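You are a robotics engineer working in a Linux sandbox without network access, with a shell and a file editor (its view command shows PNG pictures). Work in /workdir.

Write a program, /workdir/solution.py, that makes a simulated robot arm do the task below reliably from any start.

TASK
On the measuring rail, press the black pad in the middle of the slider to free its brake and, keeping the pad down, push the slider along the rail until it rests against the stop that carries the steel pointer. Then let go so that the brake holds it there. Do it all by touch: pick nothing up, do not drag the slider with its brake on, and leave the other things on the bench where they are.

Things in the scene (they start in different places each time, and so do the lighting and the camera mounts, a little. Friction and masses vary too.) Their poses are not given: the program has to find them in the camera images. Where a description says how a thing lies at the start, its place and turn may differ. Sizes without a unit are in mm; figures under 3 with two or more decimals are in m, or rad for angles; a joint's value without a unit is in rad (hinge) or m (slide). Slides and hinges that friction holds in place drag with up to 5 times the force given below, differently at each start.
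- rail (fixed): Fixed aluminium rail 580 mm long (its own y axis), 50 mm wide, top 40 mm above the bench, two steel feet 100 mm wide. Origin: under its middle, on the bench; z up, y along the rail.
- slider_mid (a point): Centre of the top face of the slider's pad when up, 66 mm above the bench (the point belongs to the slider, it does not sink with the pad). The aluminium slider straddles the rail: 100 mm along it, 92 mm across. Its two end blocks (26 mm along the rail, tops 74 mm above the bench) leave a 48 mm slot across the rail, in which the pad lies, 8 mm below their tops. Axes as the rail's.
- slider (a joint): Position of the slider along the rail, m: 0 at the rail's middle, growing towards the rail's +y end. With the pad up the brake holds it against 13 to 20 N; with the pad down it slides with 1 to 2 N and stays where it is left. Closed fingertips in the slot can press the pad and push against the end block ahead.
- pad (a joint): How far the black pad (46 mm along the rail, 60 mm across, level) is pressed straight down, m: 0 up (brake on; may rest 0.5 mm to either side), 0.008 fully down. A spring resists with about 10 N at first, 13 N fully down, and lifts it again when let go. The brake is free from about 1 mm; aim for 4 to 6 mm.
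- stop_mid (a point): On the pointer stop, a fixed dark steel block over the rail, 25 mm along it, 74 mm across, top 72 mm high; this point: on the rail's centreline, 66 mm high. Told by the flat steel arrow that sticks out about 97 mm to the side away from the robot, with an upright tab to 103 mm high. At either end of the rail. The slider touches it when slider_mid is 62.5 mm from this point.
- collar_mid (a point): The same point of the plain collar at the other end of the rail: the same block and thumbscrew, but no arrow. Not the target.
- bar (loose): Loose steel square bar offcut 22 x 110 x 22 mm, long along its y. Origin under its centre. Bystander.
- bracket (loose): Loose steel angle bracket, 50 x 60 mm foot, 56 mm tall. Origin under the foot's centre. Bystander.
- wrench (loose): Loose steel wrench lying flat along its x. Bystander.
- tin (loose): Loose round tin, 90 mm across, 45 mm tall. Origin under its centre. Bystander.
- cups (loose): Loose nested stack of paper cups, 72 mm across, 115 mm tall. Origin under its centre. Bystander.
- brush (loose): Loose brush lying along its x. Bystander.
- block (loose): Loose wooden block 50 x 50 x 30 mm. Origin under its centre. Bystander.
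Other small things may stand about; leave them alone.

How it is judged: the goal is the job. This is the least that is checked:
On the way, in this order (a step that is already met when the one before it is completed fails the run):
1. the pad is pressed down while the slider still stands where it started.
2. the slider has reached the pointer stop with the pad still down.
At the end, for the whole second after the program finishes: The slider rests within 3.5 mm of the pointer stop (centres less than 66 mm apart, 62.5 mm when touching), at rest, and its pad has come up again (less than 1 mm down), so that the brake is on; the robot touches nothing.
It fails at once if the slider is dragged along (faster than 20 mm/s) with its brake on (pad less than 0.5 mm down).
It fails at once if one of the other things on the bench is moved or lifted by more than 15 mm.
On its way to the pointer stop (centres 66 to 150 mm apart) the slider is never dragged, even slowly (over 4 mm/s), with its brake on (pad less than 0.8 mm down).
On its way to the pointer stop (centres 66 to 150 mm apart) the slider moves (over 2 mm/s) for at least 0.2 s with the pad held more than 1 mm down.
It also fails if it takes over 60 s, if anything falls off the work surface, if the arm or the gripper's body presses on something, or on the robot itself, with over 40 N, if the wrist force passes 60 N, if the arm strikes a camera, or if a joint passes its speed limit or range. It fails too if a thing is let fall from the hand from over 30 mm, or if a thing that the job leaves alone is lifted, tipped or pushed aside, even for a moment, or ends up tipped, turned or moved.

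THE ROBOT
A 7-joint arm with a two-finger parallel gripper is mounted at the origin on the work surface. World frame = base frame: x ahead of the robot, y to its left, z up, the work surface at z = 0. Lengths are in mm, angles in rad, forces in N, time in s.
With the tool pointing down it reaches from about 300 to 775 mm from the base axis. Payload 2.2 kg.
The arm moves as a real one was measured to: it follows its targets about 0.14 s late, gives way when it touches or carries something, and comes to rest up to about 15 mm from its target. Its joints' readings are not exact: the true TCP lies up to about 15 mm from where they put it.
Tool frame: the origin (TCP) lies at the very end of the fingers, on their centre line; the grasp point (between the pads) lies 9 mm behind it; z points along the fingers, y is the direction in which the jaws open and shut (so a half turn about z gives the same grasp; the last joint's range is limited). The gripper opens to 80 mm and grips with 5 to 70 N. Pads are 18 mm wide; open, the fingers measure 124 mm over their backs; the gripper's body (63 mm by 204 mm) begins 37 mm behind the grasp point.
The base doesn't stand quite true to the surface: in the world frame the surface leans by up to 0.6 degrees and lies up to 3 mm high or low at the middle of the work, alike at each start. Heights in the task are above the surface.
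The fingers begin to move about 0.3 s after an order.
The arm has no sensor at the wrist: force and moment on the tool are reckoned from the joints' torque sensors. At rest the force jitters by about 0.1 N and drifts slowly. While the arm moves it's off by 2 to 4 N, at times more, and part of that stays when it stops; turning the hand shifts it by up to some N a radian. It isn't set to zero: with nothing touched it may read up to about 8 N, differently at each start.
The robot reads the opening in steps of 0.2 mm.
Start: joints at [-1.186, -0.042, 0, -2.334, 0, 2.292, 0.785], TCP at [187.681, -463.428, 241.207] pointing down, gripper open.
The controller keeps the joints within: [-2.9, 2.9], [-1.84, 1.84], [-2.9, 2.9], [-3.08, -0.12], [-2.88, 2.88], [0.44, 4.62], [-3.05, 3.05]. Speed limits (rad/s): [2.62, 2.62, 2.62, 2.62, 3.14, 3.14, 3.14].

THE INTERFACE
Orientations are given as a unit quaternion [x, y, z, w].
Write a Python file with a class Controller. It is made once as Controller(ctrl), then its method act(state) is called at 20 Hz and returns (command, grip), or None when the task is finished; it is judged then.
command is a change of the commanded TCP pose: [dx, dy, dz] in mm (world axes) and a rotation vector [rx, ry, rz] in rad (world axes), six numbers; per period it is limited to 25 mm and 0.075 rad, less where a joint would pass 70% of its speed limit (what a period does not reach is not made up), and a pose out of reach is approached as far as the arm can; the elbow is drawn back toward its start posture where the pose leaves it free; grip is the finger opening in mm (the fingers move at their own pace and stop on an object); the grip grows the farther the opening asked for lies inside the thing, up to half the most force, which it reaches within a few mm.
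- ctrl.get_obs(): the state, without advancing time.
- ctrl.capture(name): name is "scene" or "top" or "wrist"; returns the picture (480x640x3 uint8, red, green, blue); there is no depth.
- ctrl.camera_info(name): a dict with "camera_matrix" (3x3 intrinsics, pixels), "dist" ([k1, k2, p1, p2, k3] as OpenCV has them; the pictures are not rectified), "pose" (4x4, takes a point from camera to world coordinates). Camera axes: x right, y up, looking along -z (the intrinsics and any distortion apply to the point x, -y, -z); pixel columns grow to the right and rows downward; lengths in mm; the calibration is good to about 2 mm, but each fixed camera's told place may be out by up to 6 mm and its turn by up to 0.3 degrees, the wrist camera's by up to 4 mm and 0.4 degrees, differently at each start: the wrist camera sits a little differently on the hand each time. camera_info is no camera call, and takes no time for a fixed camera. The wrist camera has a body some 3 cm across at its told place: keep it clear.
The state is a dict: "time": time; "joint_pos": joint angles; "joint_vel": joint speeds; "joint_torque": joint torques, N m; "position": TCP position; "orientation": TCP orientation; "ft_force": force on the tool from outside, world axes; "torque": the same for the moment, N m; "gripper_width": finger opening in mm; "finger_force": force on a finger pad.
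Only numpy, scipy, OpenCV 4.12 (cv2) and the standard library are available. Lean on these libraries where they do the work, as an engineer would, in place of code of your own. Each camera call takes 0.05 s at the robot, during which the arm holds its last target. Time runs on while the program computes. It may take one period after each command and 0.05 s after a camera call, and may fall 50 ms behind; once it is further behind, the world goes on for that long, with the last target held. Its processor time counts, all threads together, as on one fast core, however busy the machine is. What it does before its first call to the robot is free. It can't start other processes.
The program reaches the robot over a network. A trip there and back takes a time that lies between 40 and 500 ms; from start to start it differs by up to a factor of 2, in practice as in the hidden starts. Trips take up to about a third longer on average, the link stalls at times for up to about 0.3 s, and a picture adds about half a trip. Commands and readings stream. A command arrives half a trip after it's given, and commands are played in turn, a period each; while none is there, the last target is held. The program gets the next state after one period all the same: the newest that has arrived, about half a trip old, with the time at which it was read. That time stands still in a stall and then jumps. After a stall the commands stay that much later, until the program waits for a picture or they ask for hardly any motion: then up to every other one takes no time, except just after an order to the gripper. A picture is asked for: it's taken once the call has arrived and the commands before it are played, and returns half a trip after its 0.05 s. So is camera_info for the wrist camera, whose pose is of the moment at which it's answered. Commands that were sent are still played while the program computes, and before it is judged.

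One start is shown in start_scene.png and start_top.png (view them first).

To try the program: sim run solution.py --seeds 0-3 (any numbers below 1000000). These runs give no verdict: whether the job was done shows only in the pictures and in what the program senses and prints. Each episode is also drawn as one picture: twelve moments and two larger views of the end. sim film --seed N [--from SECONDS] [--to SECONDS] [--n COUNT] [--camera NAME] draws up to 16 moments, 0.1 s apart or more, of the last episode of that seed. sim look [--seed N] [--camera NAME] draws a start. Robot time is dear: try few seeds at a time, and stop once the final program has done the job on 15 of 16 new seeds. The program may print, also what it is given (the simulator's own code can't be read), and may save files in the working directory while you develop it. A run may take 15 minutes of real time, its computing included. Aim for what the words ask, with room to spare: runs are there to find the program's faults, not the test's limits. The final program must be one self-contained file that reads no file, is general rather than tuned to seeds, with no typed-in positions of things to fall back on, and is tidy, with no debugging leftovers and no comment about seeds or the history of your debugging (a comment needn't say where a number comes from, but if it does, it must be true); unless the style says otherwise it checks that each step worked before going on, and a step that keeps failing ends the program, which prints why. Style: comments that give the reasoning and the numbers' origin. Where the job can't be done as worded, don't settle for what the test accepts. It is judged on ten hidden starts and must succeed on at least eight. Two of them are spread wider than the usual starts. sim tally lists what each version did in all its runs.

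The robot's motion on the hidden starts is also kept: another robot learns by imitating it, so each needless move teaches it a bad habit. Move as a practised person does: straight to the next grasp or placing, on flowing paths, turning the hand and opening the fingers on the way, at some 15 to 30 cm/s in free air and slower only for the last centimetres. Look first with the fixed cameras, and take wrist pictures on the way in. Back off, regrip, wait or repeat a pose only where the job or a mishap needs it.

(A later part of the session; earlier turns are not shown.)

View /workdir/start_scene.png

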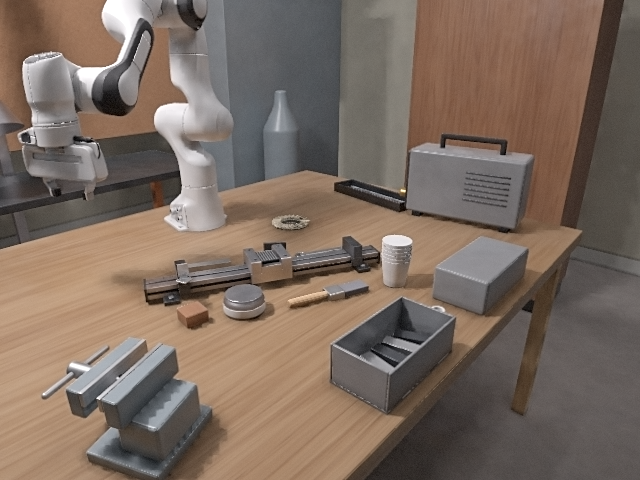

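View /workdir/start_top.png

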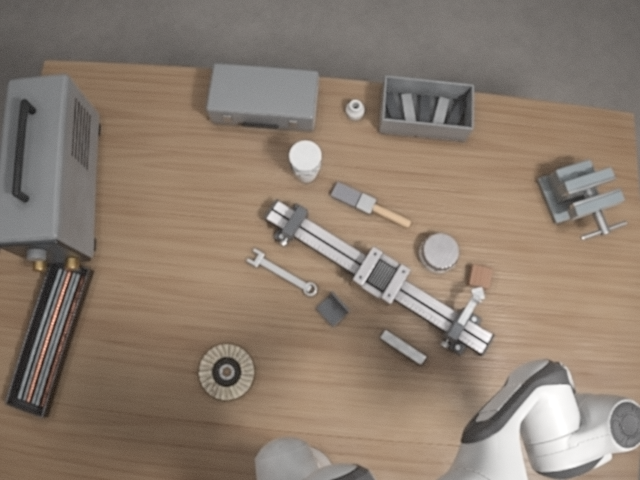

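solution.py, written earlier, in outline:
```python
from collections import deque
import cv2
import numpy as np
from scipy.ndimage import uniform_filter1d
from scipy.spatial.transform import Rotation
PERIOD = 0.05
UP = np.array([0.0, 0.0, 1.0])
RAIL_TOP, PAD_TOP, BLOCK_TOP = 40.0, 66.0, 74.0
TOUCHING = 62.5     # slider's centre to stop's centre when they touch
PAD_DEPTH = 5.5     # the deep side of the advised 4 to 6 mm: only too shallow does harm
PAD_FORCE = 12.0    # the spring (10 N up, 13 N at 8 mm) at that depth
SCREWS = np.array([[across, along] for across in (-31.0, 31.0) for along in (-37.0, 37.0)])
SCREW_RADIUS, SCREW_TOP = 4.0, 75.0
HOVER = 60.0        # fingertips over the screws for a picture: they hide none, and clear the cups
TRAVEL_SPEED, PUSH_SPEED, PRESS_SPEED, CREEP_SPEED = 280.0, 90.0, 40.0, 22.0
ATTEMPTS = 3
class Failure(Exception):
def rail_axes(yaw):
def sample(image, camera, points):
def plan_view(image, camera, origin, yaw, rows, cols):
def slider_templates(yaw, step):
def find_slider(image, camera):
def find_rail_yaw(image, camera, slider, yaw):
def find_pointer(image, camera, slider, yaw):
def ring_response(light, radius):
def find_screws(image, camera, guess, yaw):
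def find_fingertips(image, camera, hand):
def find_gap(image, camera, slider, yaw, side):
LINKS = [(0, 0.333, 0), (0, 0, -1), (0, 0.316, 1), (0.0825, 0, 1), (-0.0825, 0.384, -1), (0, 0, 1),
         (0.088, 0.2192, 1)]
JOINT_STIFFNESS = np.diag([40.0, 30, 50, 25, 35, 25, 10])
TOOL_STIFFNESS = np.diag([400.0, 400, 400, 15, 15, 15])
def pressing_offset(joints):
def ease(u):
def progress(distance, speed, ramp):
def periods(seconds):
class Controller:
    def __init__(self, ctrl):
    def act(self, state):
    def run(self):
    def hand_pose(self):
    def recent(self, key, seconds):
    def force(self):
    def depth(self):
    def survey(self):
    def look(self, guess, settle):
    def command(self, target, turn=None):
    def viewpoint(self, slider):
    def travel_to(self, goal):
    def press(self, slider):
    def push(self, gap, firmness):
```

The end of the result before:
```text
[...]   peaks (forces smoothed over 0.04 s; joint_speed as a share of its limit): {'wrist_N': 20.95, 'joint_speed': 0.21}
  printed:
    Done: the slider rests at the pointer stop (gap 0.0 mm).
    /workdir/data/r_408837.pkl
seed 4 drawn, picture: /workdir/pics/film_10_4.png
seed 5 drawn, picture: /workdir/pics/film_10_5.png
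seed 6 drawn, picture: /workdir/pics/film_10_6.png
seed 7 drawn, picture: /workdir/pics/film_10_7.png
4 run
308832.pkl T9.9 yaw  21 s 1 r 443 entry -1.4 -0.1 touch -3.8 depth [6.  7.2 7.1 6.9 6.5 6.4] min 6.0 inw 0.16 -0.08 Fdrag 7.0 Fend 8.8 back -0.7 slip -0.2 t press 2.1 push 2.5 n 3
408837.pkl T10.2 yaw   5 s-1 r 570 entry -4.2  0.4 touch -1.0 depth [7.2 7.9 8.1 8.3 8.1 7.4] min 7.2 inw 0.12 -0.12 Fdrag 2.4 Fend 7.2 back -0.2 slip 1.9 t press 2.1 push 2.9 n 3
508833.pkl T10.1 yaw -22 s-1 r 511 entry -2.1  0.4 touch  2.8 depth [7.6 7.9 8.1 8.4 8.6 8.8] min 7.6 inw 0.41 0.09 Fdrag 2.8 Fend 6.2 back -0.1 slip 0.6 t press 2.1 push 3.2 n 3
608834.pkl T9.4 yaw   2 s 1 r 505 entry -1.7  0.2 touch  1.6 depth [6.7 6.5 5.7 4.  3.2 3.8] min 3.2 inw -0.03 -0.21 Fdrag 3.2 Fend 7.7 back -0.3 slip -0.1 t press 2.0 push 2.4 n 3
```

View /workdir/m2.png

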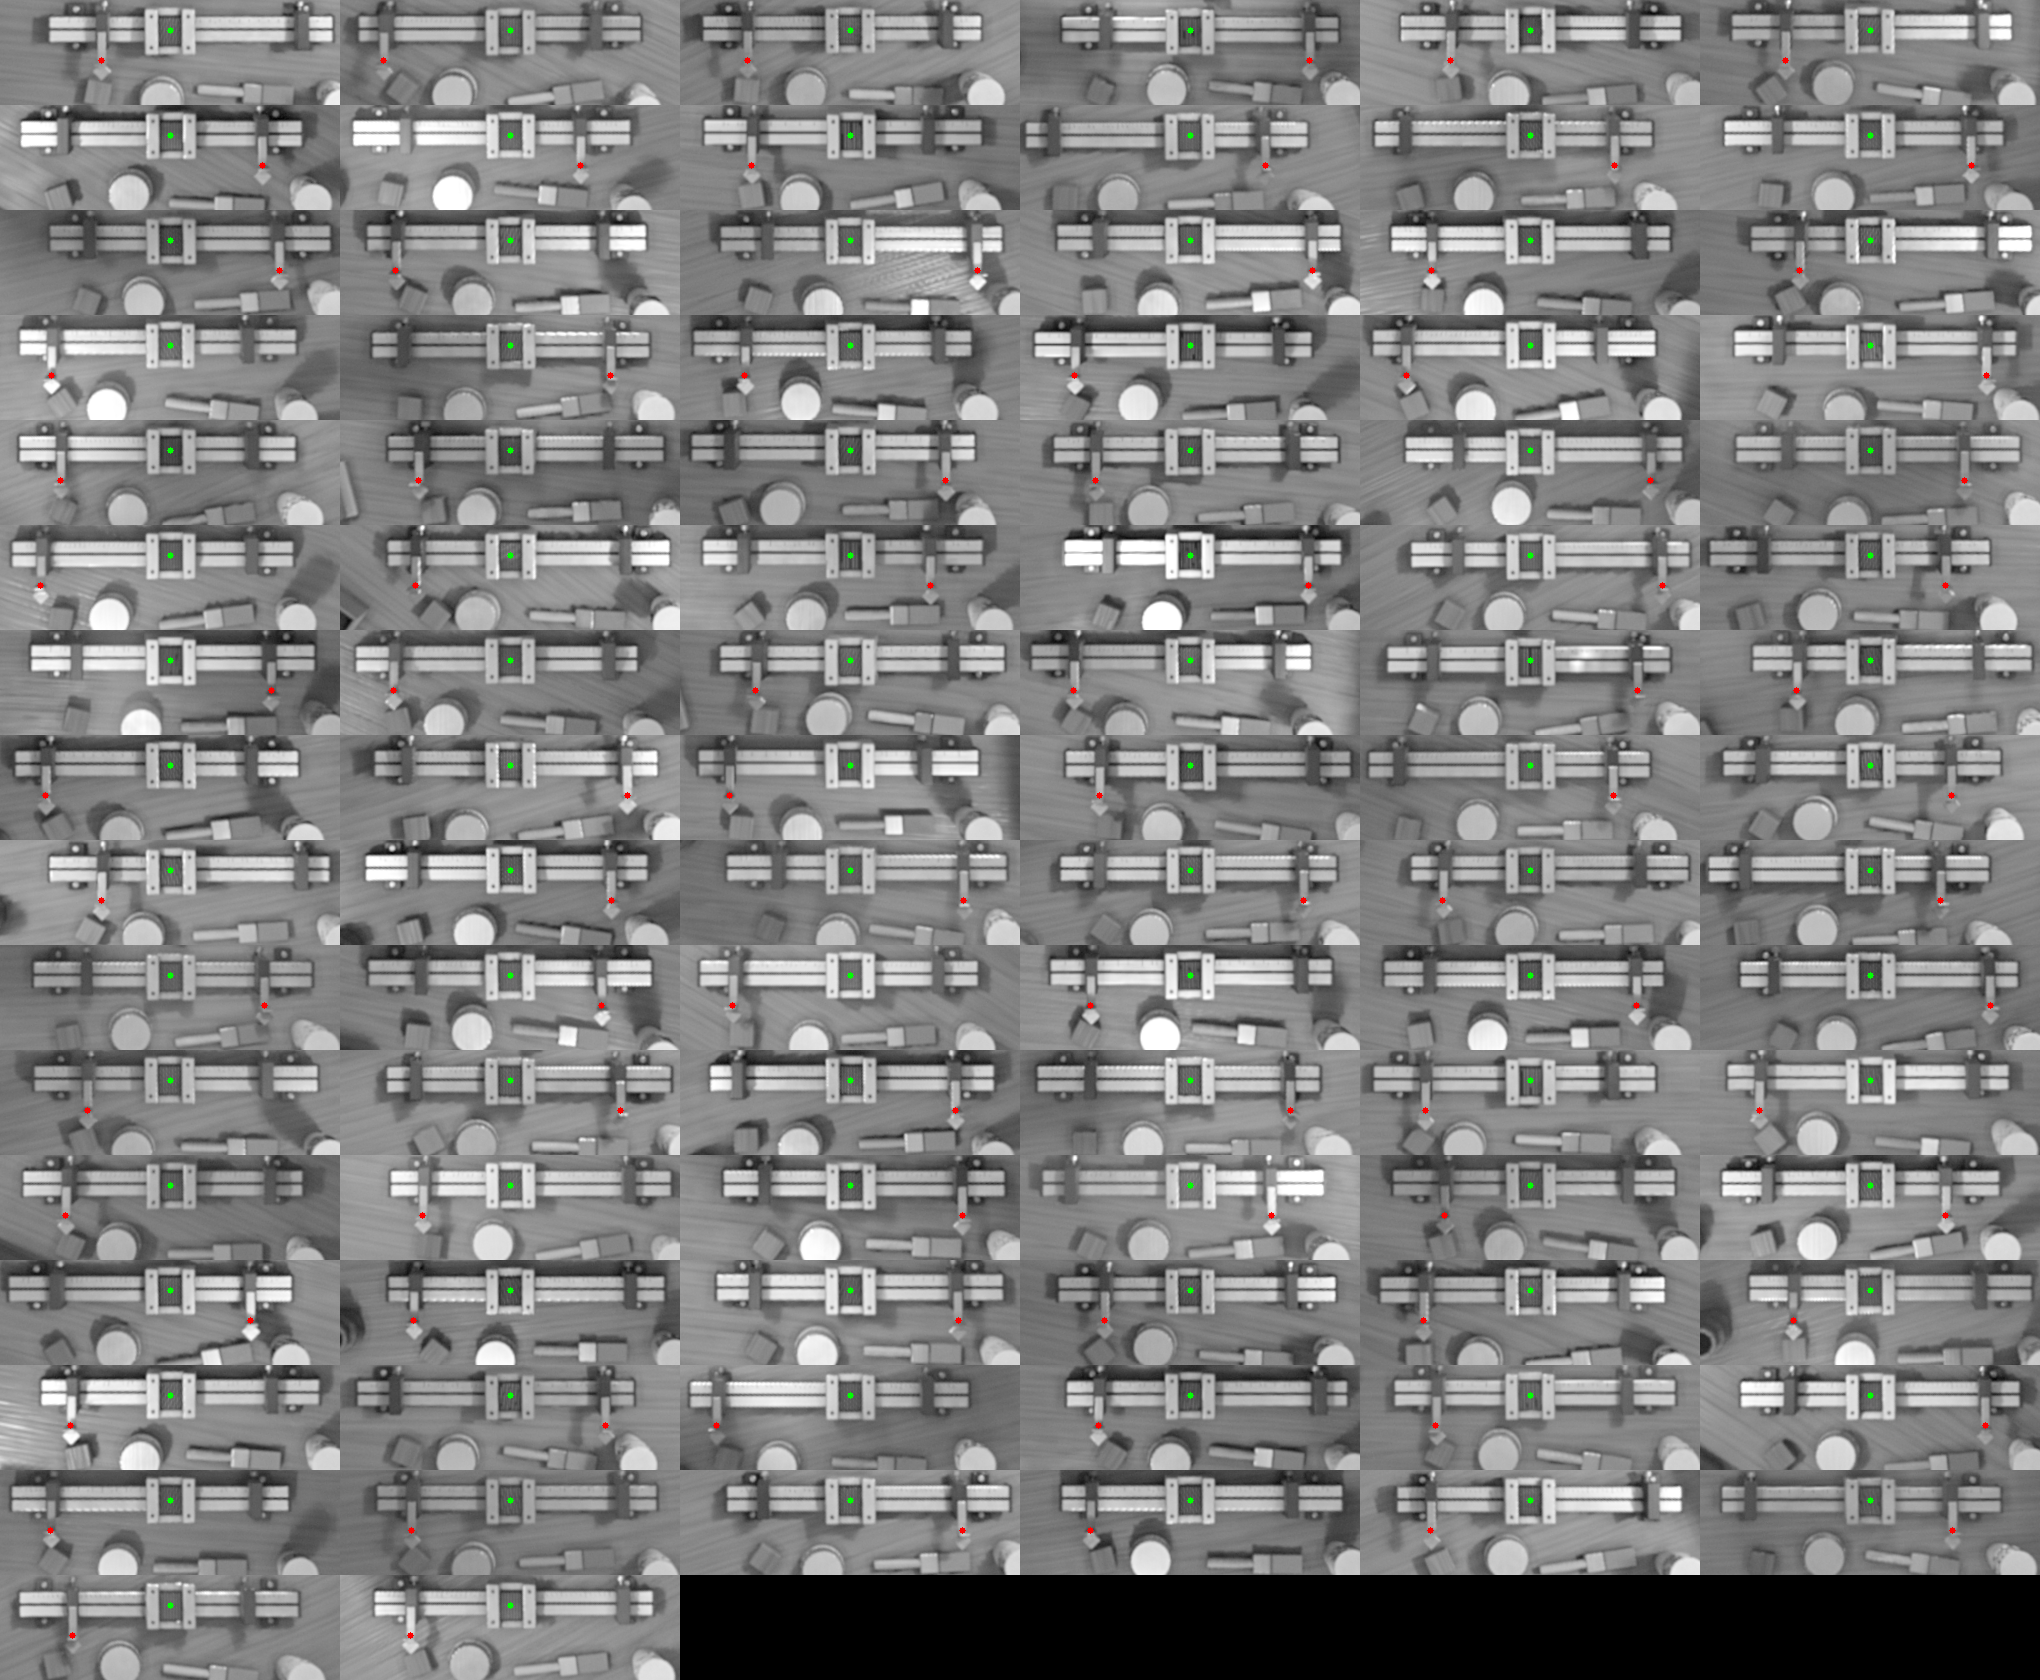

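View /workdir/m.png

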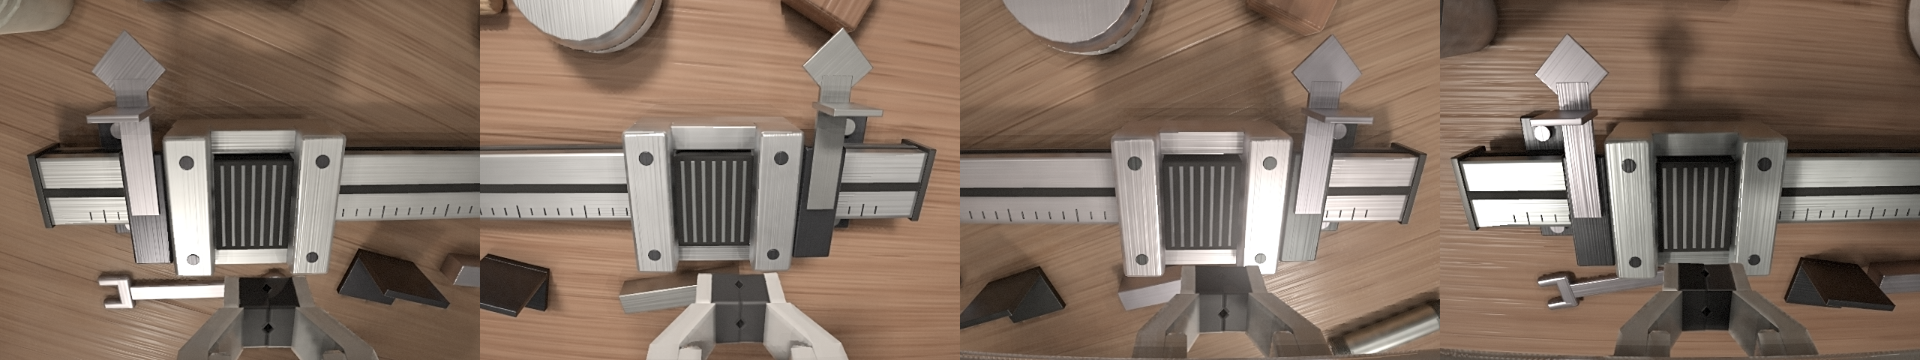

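```bash
cd /workdir; cat > t7.py <<'E'
import sys,pickle,numpy as np,glob
from solution import *
np.set_printoptions(precision=1,suppress=True,linewidth=200,formatter={'float':lambda x:'%6.1f'%x})
for f in sys.argv[1:]:
    d=pickle.load(open(f,'rb')); B=np.array([d['across'],d['ahead'],[0,0,1]]); c=d['looks'][0].copy(); c[2]=d['touch_height']; L=d['log']; print(f)
    k=[i for i,l in enumerate(L) if l['tag']=='push'][0]
    for i in range(k-15,len(L),3):
        l=L[i]; p=l['position']
        print('%5.2f'%l['time'],l['tag'][:5],'cmd',B@(l['cmd']-c-pressing_offset(l['joint_pos'])),'pos',B@(p-c),'F',B@(l['ft_force']-d['free_force']),'qd',l['joint_vel'][[1,3,5]]*100,'inw %.2f'%(-(p[:2]@d['ahead'][:2])/np.hypot(*p[:2])))
E
python3 t7.py data/r_608834.pkl data/r_508833.pkl data/r_308832.pkl
```

```text
data/r_608834.pkl
 5.12 press cmd [   9.6    0.9   11.2] pos [  -1.7    0.1    9.2] F [   0.1    0.6   -0.7] qd [  12.6    2.2   10.2] inw -0.03
 5.27 press cmd [   8.2    0.9    5.2] pos [  -1.5    0.3    3.4] F [   0.7    0.3    0.1] qd [   7.8    1.2    7.9] inw -0.03
 5.42 press cmd [   6.8    1.0   -0.8] pos [  -1.2    0.2    0.1] F [  -3.5    0.4    8.7] qd [  -0.3    0.4    0.4] inw -0.03
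 5.56 press cmd [   5.7    1.0   -5.6] pos [  -1.2    0.3   -0.1] F [  -2.8   -1.5    8.1] qd [   0.2   -0.1    0.8] inw -0.03
 5.72 press cmd [   5.7    1.0   -5.6] pos [  -1.2    0.3   -0.7] F [  -3.1   -2.1    9.1] qd [   1.5   -0.7    4.6] inw -0.03
 5.87 push cmd [   5.7    1.6   -5.8] pos [  -1.3    0.4   -3.4] F [  -4.5    0.1   11.4] qd [   5.4   -0.8    9.1] inw -0.03
 6.02 push cmd [   5.7    7.3   -5.8] pos [  -1.3    0.4   -6.1] F [  -4.5    2.4   12.0] qd [   1.9    0.2    2.8] inw -0.03
 6.17 push cmd [   5.7   18.5   -5.6] pos [  -1.2    0.4   -6.5] F [  -3.8    0.8   12.2] qd [   0.1   -0.0    0.3] inw -0.03
 6.32 push cmd [   5.7   32.0   -5.4] pos [  -1.2    0.6   -6.6] F [  -4.1   -1.5   11.8] qd [   0.0   -0.2    0.4] inw -0.03
 6.47 push cmd [   5.7   45.5   -5.1] pos [  -1.2    2.5   -6.7] F [  -4.0   -2.5   11.8] qd [  -0.0    0.0    0.8] inw -0.04
 6.62 push cmd [   5.7   59.0   -4.9] pos [  -1.2   12.3   -6.6] F [  -3.7   -4.4   10.2] qd [  -0.2   -0.1    2.2] inw -0.06
 6.77 push cmd [   5.7   72.5   -4.7] pos [  -1.3   27.3   -6.2] F [  -2.6   -3.4   13.1] qd [   0.0    0.9    2.1] inw -0.09
 6.89 push cmd [   5.7   85.4   -4.6] pos [  -1.2   39.7   -5.5] F [  -4.0   -2.6   11.5] qd [  -0.1    2.0    0.1] inw -0.11
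 7.07 push cmd [   5.7   95.1   -4.8] pos [  -1.2   55.5   -4.4] F [  -2.9   -3.3   10.8] qd [   0.1    2.2    0.1] inw -0.14
 7.21 push cmd [   5.7  101.2   -5.2] pos [  -1.2   67.5   -3.4] F [  -3.1   -4.0   10.8] qd [   0.9    3.0   -0.0] inw -0.16
 7.37 push cmd [   5.7  104.5   -5.8] pos [  -1.2   80.2   -3.2] F [  -2.2   -2.7   10.3] qd [   2.9    4.1    0.0] inw -0.19
 7.52 push cmd [   5.7  107.8   -6.2] pos [  -1.1   89.2   -3.7] F [  -2.2   -1.3   10.5] qd [   2.8    3.2    0.0] inw -0.21
 7.67 push cmd [   5.7  111.1   -6.5] pos [  -1.1   92.7   -4.4] F [  -3.6   -2.6   10.2] qd [   1.6    0.7    0.1] inw -0.21
 7.81 push cmd [   5.7  114.4   -6.7] pos [  -1.0   93.0   -5.1] F [  -4.2   -5.6   10.7] qd [   0.8    0.6   -0.1] inw -0.21
 7.97 push cmd [   5.7  117.7   -6.7] pos [  -1.0   93.1   -5.5] F [  -4.0   -6.8   10.6] qd [   0.5    0.3   -0.1] inw -0.21
 8.11 push cmd [   5.7  121.0   -6.7] pos [  -1.0   93.2   -5.7] F [  -4.1   -7.4   11.5] qd [   0.5    0.4    0.1] inw -0.21
 8.27 relea cmd [   5.5  119.7   -3.5] pos [  -1.0   93.4   -6.0] F [  -4.8   -9.1   11.7] qd [   0.5    0.3    0.1] inw -0.21
 8.42 relea cmd [   5.0  110.3    8.3] pos [  -1.0   93.5   -6.2] F [  -3.5  -10.6   12.0] qd [   0.3    0.4   -0.4] inw -0.21
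 8.55 relea cmd [   4.5  100.9   21.2] pos [  -1.0   93.5   -6.3] F [  -3.4  -10.2   12.1] qd [   0.1    0.6   -1.6] inw -0.21
 8.72 relea cmd [   4.4   98.4   37.5] pos [  -1.0   93.3   -6.0] F [  -4.1   -7.5   12.0] qd [  -1.2    2.0   -6.7] inw -0.21
 8.87 relea cmd [   4.4   98.4   59.0] pos [  -1.0   92.9   -2.0] F [  -4.8   -4.8    8.8] qd [ -11.9    0.1  -14.5] inw -0.21
 9.02 relea cmd [  -0.9   98.4   80.7] pos [  -0.1   92.8    5.6] F [  -1.6    0.6   -1.2] qd [  -7.8    0.6   -7.7] inw -0.21
 9.16 relea cmd [  -3.7   98.4   93.9] pos [   0.9   92.7   12.7] F [   0.0    0.7   -0.6] qd [ -16.8    3.6  -23.3] inw -0.21
 9.32 relea cmd [  -3.8   98.4   95.3] pos [   2.2   92.7   31.0] F [  -1.2   -2.2   -0.5] qd [ -34.3    0.0  -34.9] inw -0.21
data/r_508833.pkl
 4.95 press cmd [   8.0   -4.3    8.2] pos [  -2.1    0.7    9.8] F [  -1.5    0.3   -0.2] qd [  15.6    3.4   11.7] inw 0.40
 5.10 press cmd [   6.7   -3.9    2.2] pos [  -1.9    0.2    2.8] F [  -1.1   -1.4   -0.6] qd [   8.9    2.1    7.8] inw 0.41
 5.25 press cmd [   5.4   -3.4   -3.8] pos [  -1.6   -0.1    0.0] F [  -4.8    1.9   11.1] qd [   0.2   -0.0    0.6] inw 0.41
 5.40 press cmd [   5.0   -3.2   -5.6] pos [  -1.6   -0.1   -0.3] F [  -5.0    0.7   11.4] qd [  -0.2   -0.1    0.8] inw 0.41
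 5.55 press cmd [   5.0   -3.2   -5.6] pos [  -1.6   -0.1   -0.9] F [  -5.4    1.3   11.8] qd [   1.5   -1.1    4.8] inw 0.41
 5.70 push cmd [   5.0   -2.6   -5.8] pos [  -1.6   -0.1   -3.5] F [  -4.6    0.7   11.9] qd [   5.4   -1.0    9.2] inw 0.41
 5.84 push cmd [   5.0    3.0   -5.3] pos [  -1.6   -0.2   -6.2] F [  -5.2    1.0   12.5] qd [   2.2    0.0    3.2] inw 0.41
 6.00 push cmd [   5.0   14.3   -3.0] pos [  -1.6   -0.2   -6.6] F [  -5.8    1.2   13.0] qd [   0.1    0.1    0.4] inw 0.41
 6.13 push cmd [   5.0   27.8   -1.3] pos [  -1.5   -0.2   -6.7] F [  -5.9    0.2   12.3] qd [   0.1   -0.2    0.6] inw 0.41
 6.30 push cmd [   5.0   41.3   -1.0] pos [  -1.5    0.1   -7.0] F [  -6.1   -1.8   13.9] qd [   0.1   -1.9    3.9] inw 0.41
 6.43 push cmd [   5.0   54.8   -0.5] pos [  -1.4    3.1   -7.9] F [ -10.0   -1.0   20.8] qd [  -2.0   -3.5    3.3] inw 0.40
 6.59 push cmd [   5.0   68.3    0.0] pos [  -1.4   12.2   -7.8] F [  -8.2   -2.3   17.1] qd [  -5.7   -9.2    2.2] inw 0.39
 6.75 push cmd [   5.0   81.8    0.5] pos [  -1.4   26.3   -7.9] F [  -6.9   -3.3   17.2] qd [  -6.7  -11.5    3.8] inw 0.36
 6.90 push cmd [   5.0   95.3    0.8] pos [  -1.4   41.3   -8.0] F [  -6.8   -2.4   16.3] qd [  -6.2  -10.9    3.8] inw 0.33
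 7.05 push cmd [   5.0  108.8    0.1] pos [  -1.4   55.9   -8.1] F [  -8.3   -3.1   15.7] qd [  -5.4   -9.4    3.5] inw 0.31
 7.20 push cmd [   5.0  122.3   -0.7] pos [  -1.4   69.8   -8.1] F [  -6.5   -2.7   14.2] qd [  -4.6   -8.3    3.1] inw 0.28
 7.35 push cmd [   5.0  135.8   -1.6] pos [  -1.4   83.4   -8.2] F [  -8.9   -4.1   14.6] qd [  -4.0   -7.6    3.1] inw 0.26
 7.50 push cmd [   5.0  149.2   -2.4] pos [  -1.4   97.0   -8.3] F [  -9.9   -2.6   14.6] qd [  -3.9   -7.1    3.3] inw 0.23
 7.64 push cmd [   5.0  160.4   -3.1] pos [  -1.4  109.9   -8.4] F [  -9.8   -2.7   15.8] qd [  -3.4   -6.3    3.1] inw 0.20
 7.79 push cmd [   5.0  167.9   -3.6] pos [  -1.5  123.6   -8.5] F [  -7.4   -3.7   15.3] qd [  -2.8   -5.3    2.8] inw 0.18
 7.94 push cmd [   5.0  171.9   -3.9] pos [  -1.5  137.2   -8.6] F [  -9.2   -3.4   16.9] qd [  -2.3   -4.6    2.3] inw 0.15
 8.10 push cmd [   5.0  175.2   -4.1] pos [  -1.5  150.3   -8.7] F [  -9.1   -1.6   16.6] qd [  -1.7   -3.1    1.5] inw 0.12
 8.25 push cmd [   5.0  178.5   -4.3] pos [  -1.5  159.4   -8.7] F [  -8.6   -3.6   18.7] qd [  -0.7   -1.7    1.0] inw 0.10
 8.40 push cmd [   5.0  181.8   -4.5] pos [  -1.6  164.2   -8.8] F [  -8.2   -3.5   17.4] qd [  -0.3   -0.7    0.7] inw 0.09
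 8.55 push cmd [   5.0  185.1   -4.6] pos [  -1.5  165.6   -8.8] F [  -8.5   -6.2   16.8] qd [  -0.1   -0.5    0.9] inw 0.09
 8.68 push cmd [   5.0  188.4   -4.6] pos [  -1.6  165.6   -8.8] F [  -8.1   -5.6   16.9] qd [   0.0   -0.1    0.5] inw 0.09
 8.84 relea cmd [   5.0  190.0   -4.0] pos [  -1.5  165.7   -8.8] F [  -8.2   -5.7   16.9] qd [  -0.0   -0.1    0.5] inw 0.09
 9.00 relea cmd [   4.7  183.1    3.7] pos [  -1.5  165.8   -8.8] F [  -8.1   -7.9   17.2] qd [   0.1   -0.1    0.4] inw 0.09
 9.15 relea cmd [   4.3  173.9   13.9] pos [  -1.5  165.9   -8.8] F [  -8.4  -10.3   18.0] qd [   0.1   -0.1    0.6] inw 0.09
 9.30 relea cmd [   4.1  169.3   27.6] pos [  -1.5  166.0   -8.7] F [  -8.0   -9.9   15.6] qd [  -0.1   -0.1   -0.1] inw 0.09
 9.45 relea cmd [   4.1  169.3   47.7] pos [  -1.4  165.8   -8.1] F [  -7.5   -6.6   14.3] qd [  -3.9   -1.9   -0.2] inw 0.09
 9.60 relea cmd [   1.1  169.3   70.8] pos [  -1.4  165.6   -3.8] F [  -6.5   -2.9   11.2] qd [ -12.9   -2.0  -11.1] inw 0.09
 9.74 relea cmd [  -3.6  169.3   88.2] pos [  -0.2  166.3    3.6] F [   0.4    1.5   -1.3] qd [ -11.0   -0.1   -7.7] inw 0.09
 9.89 relea cmd [  -3.9  169.3   92.3] pos [   0.5  168.3   12.5] F [  -0.9    0.7   -0.8] qd [ -23.8    0.7  -27.7] inw 0.08
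10.05  cmd [  -3.9  169.3   92.7] pos [   1.1  169.1   32.5] F [  -2.5   -1.2   -2.1] qd [ -40.7   -0.1  -41.3] inw 0.08
data/r_308832.pkl
 5.48 press cmd [   8.1   -0.4    8.5] pos [  -1.2   -0.0    9.7] F [   0.8   -0.4    0.9] qd [  10.2    1.2    9.4] inw 0.16
 5.63 press cmd [   6.4    0.1    2.4] pos [  -1.3    0.2    4.7] F [   2.6   -1.0    0.2] qd [   9.2   -0.1    9.8] inw 0.16
 5.78 press cmd [   5.3    0.5   -1.8] pos [  -1.5    0.2    0.2] F [  -5.2    3.3    9.5] qd [   2.3    0.3    2.7] inw 0.16
 5.92 press cmd [   5.2    0.5   -5.6] pos [  -1.4    0.3   -0.1] F [  -4.4    1.3   10.5] qd [   0.1    0.0    1.1] inw 0.16
 6.08 press cmd [   5.2    0.5   -5.6] pos [  -1.5    0.4   -1.0] F [  -2.5    2.0   11.4] qd [   2.5   -1.5    7.3] inw 0.16
 6.22 push cmd [   5.2    1.2   -5.8] pos [  -1.5    0.4   -3.3] F [  -2.0    1.7   11.7] qd [   5.7    0.2    7.2] inw 0.16
 6.38 push cmd [   5.2    6.8   -5.7] pos [  -1.5    0.4   -5.4] F [  -3.0    2.3   11.9] qd [   1.8    0.0    2.6] inw 0.16
 6.52 push cmd [   5.2   18.0   -4.9] pos [  -1.5    0.4   -5.7] F [  -4.5    1.6   11.9] qd [  -0.1    0.1    0.3] inw 0.16
 6.68 push cmd [   5.2   31.5   -4.9] pos [  -1.4    0.6   -5.8] F [  -4.4   -1.2   11.4] qd [   0.1   -0.0    0.1] inw 0.16
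 6.83 push cmd [   5.2   45.0   -5.5] pos [  -1.4    1.0   -6.0] F [  -3.8   -6.2   10.9] qd [  -0.1    0.0    0.2] inw 0.16
 6.98 push cmd [   5.2   58.5   -5.6] pos [  -1.3    4.9   -6.3] F [  -4.1   -8.3   12.4] qd [  -0.0   -1.3    0.1] inw 0.15
 7.13 push cmd [   5.2   72.0   -5.3] pos [  -1.2   17.4   -7.2] F [  -6.0   -8.3   13.1] qd [  -0.0   -2.5    1.4] inw 0.12
 7.29 push cmd [   5.2   85.5   -4.9] pos [  -0.9   33.4   -7.2] F [  -7.1   -6.0   20.2] qd [  -1.2   -1.6   -0.3] inw 0.09
 7.43 push cmd [   5.2   98.9   -4.6] pos [  -0.7   47.0   -7.1] F [  -7.0   -5.9   20.0] qd [  -0.7   -1.1   -0.1] inw 0.05
 7.58 push cmd [   5.2  109.5   -4.6] pos [  -0.6   60.7   -7.0] F [  -7.7   -6.8   18.8] qd [  -0.4   -0.4   -0.3] inw 0.02
 7.72 push cmd [   5.2  116.5   -4.6] pos [  -0.5   73.5   -6.9] F [  -6.4   -6.3   19.8] qd [  -0.2   -0.0    0.0] inw -0.01
 7.88 push cmd [   5.2  120.2   -4.6] pos [  -0.5   87.2   -6.7] F [  -4.5   -6.0   17.5] qd [  -0.1    0.1    1.4] inw -0.04
 8.03 push cmd [   5.2  123.5   -4.6] pos [  -0.5   97.3   -6.5] F [  -3.5   -6.5   12.3] qd [  -0.0   -0.1    1.7] inw -0.06
 8.18 push cmd [   5.2  126.8   -4.6] pos [  -0.4  103.1   -6.4] F [  -2.9   -7.9   12.6] qd [  -0.1   -0.1    1.1] inw -0.07
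 8.33 push cmd [   5.2  130.1   -4.6] pos [  -0.4  105.8   -6.4] F [  -2.5   -5.9   12.3] qd [  -0.0    0.2    0.6] inw -0.08
 8.48 push cmd [   5.2  133.4   -4.6] pos [  -0.4  106.8   -6.4] F [  -2.4   -6.9   12.9] qd [   0.1   -0.0    0.1] inw -0.08
 8.63 push cmd [   5.2  136.7   -4.6] pos [  -0.4  107.0   -6.4] F [  -1.6   -8.7   12.9] qd [   0.1    0.1    0.0] inw -0.08
 8.78 relea cmd [   5.2  135.0   -2.0] pos [  -0.4  107.1   -6.5] F [  -1.9  -10.1   14.5] qd [  -0.0    0.1    0.2] inw -0.08
 8.92 relea cmd [   5.3  124.6    7.8] pos [  -0.4  107.3   -6.5] F [  -3.0  -12.0   15.8] qd [  -0.0    0.1   -0.1] inw -0.08
 9.07 relea cmd [   5.3  114.1   18.8] pos [  -0.4  107.3   -6.5] F [  -3.1  -11.4   16.8] qd [  -0.1   -0.0   -0.0] inw -0.08
 9.23 relea cmd [   5.3  111.4   35.6] pos [  -0.2  107.0   -6.2] F [  -5.3   -9.7   12.9] qd [  -1.7    0.0   -2.1] inw -0.08
 9.38 relea cmd [   5.3  111.4   59.0] pos [  -0.2  106.5   -3.0] F [  -6.1   -4.0   10.2] qd [ -11.6   -0.0  -14.2] inw -0.08
 9.53 relea cmd [   0.1  111.4   82.4] pos [   0.4  106.3    4.9] F [   1.1   -0.3    1.6] qd [ -14.3   -0.0  -10.5] inw -0.08
 9.69 relea cmd [  -2.6  111.4   96.8] pos [   1.3  106.0   15.2] F [  -0.4    0.5   -1.5] qd [ -26.5    1.7  -32.3] inw -0.08
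 9.81 relea cmd [  -2.6  111.4   98.2] pos [   2.0  105.6   29.5] F [   1.3    1.2   -1.2] qd [ -42.2   -0.2  -43.5] inw -0.08
```

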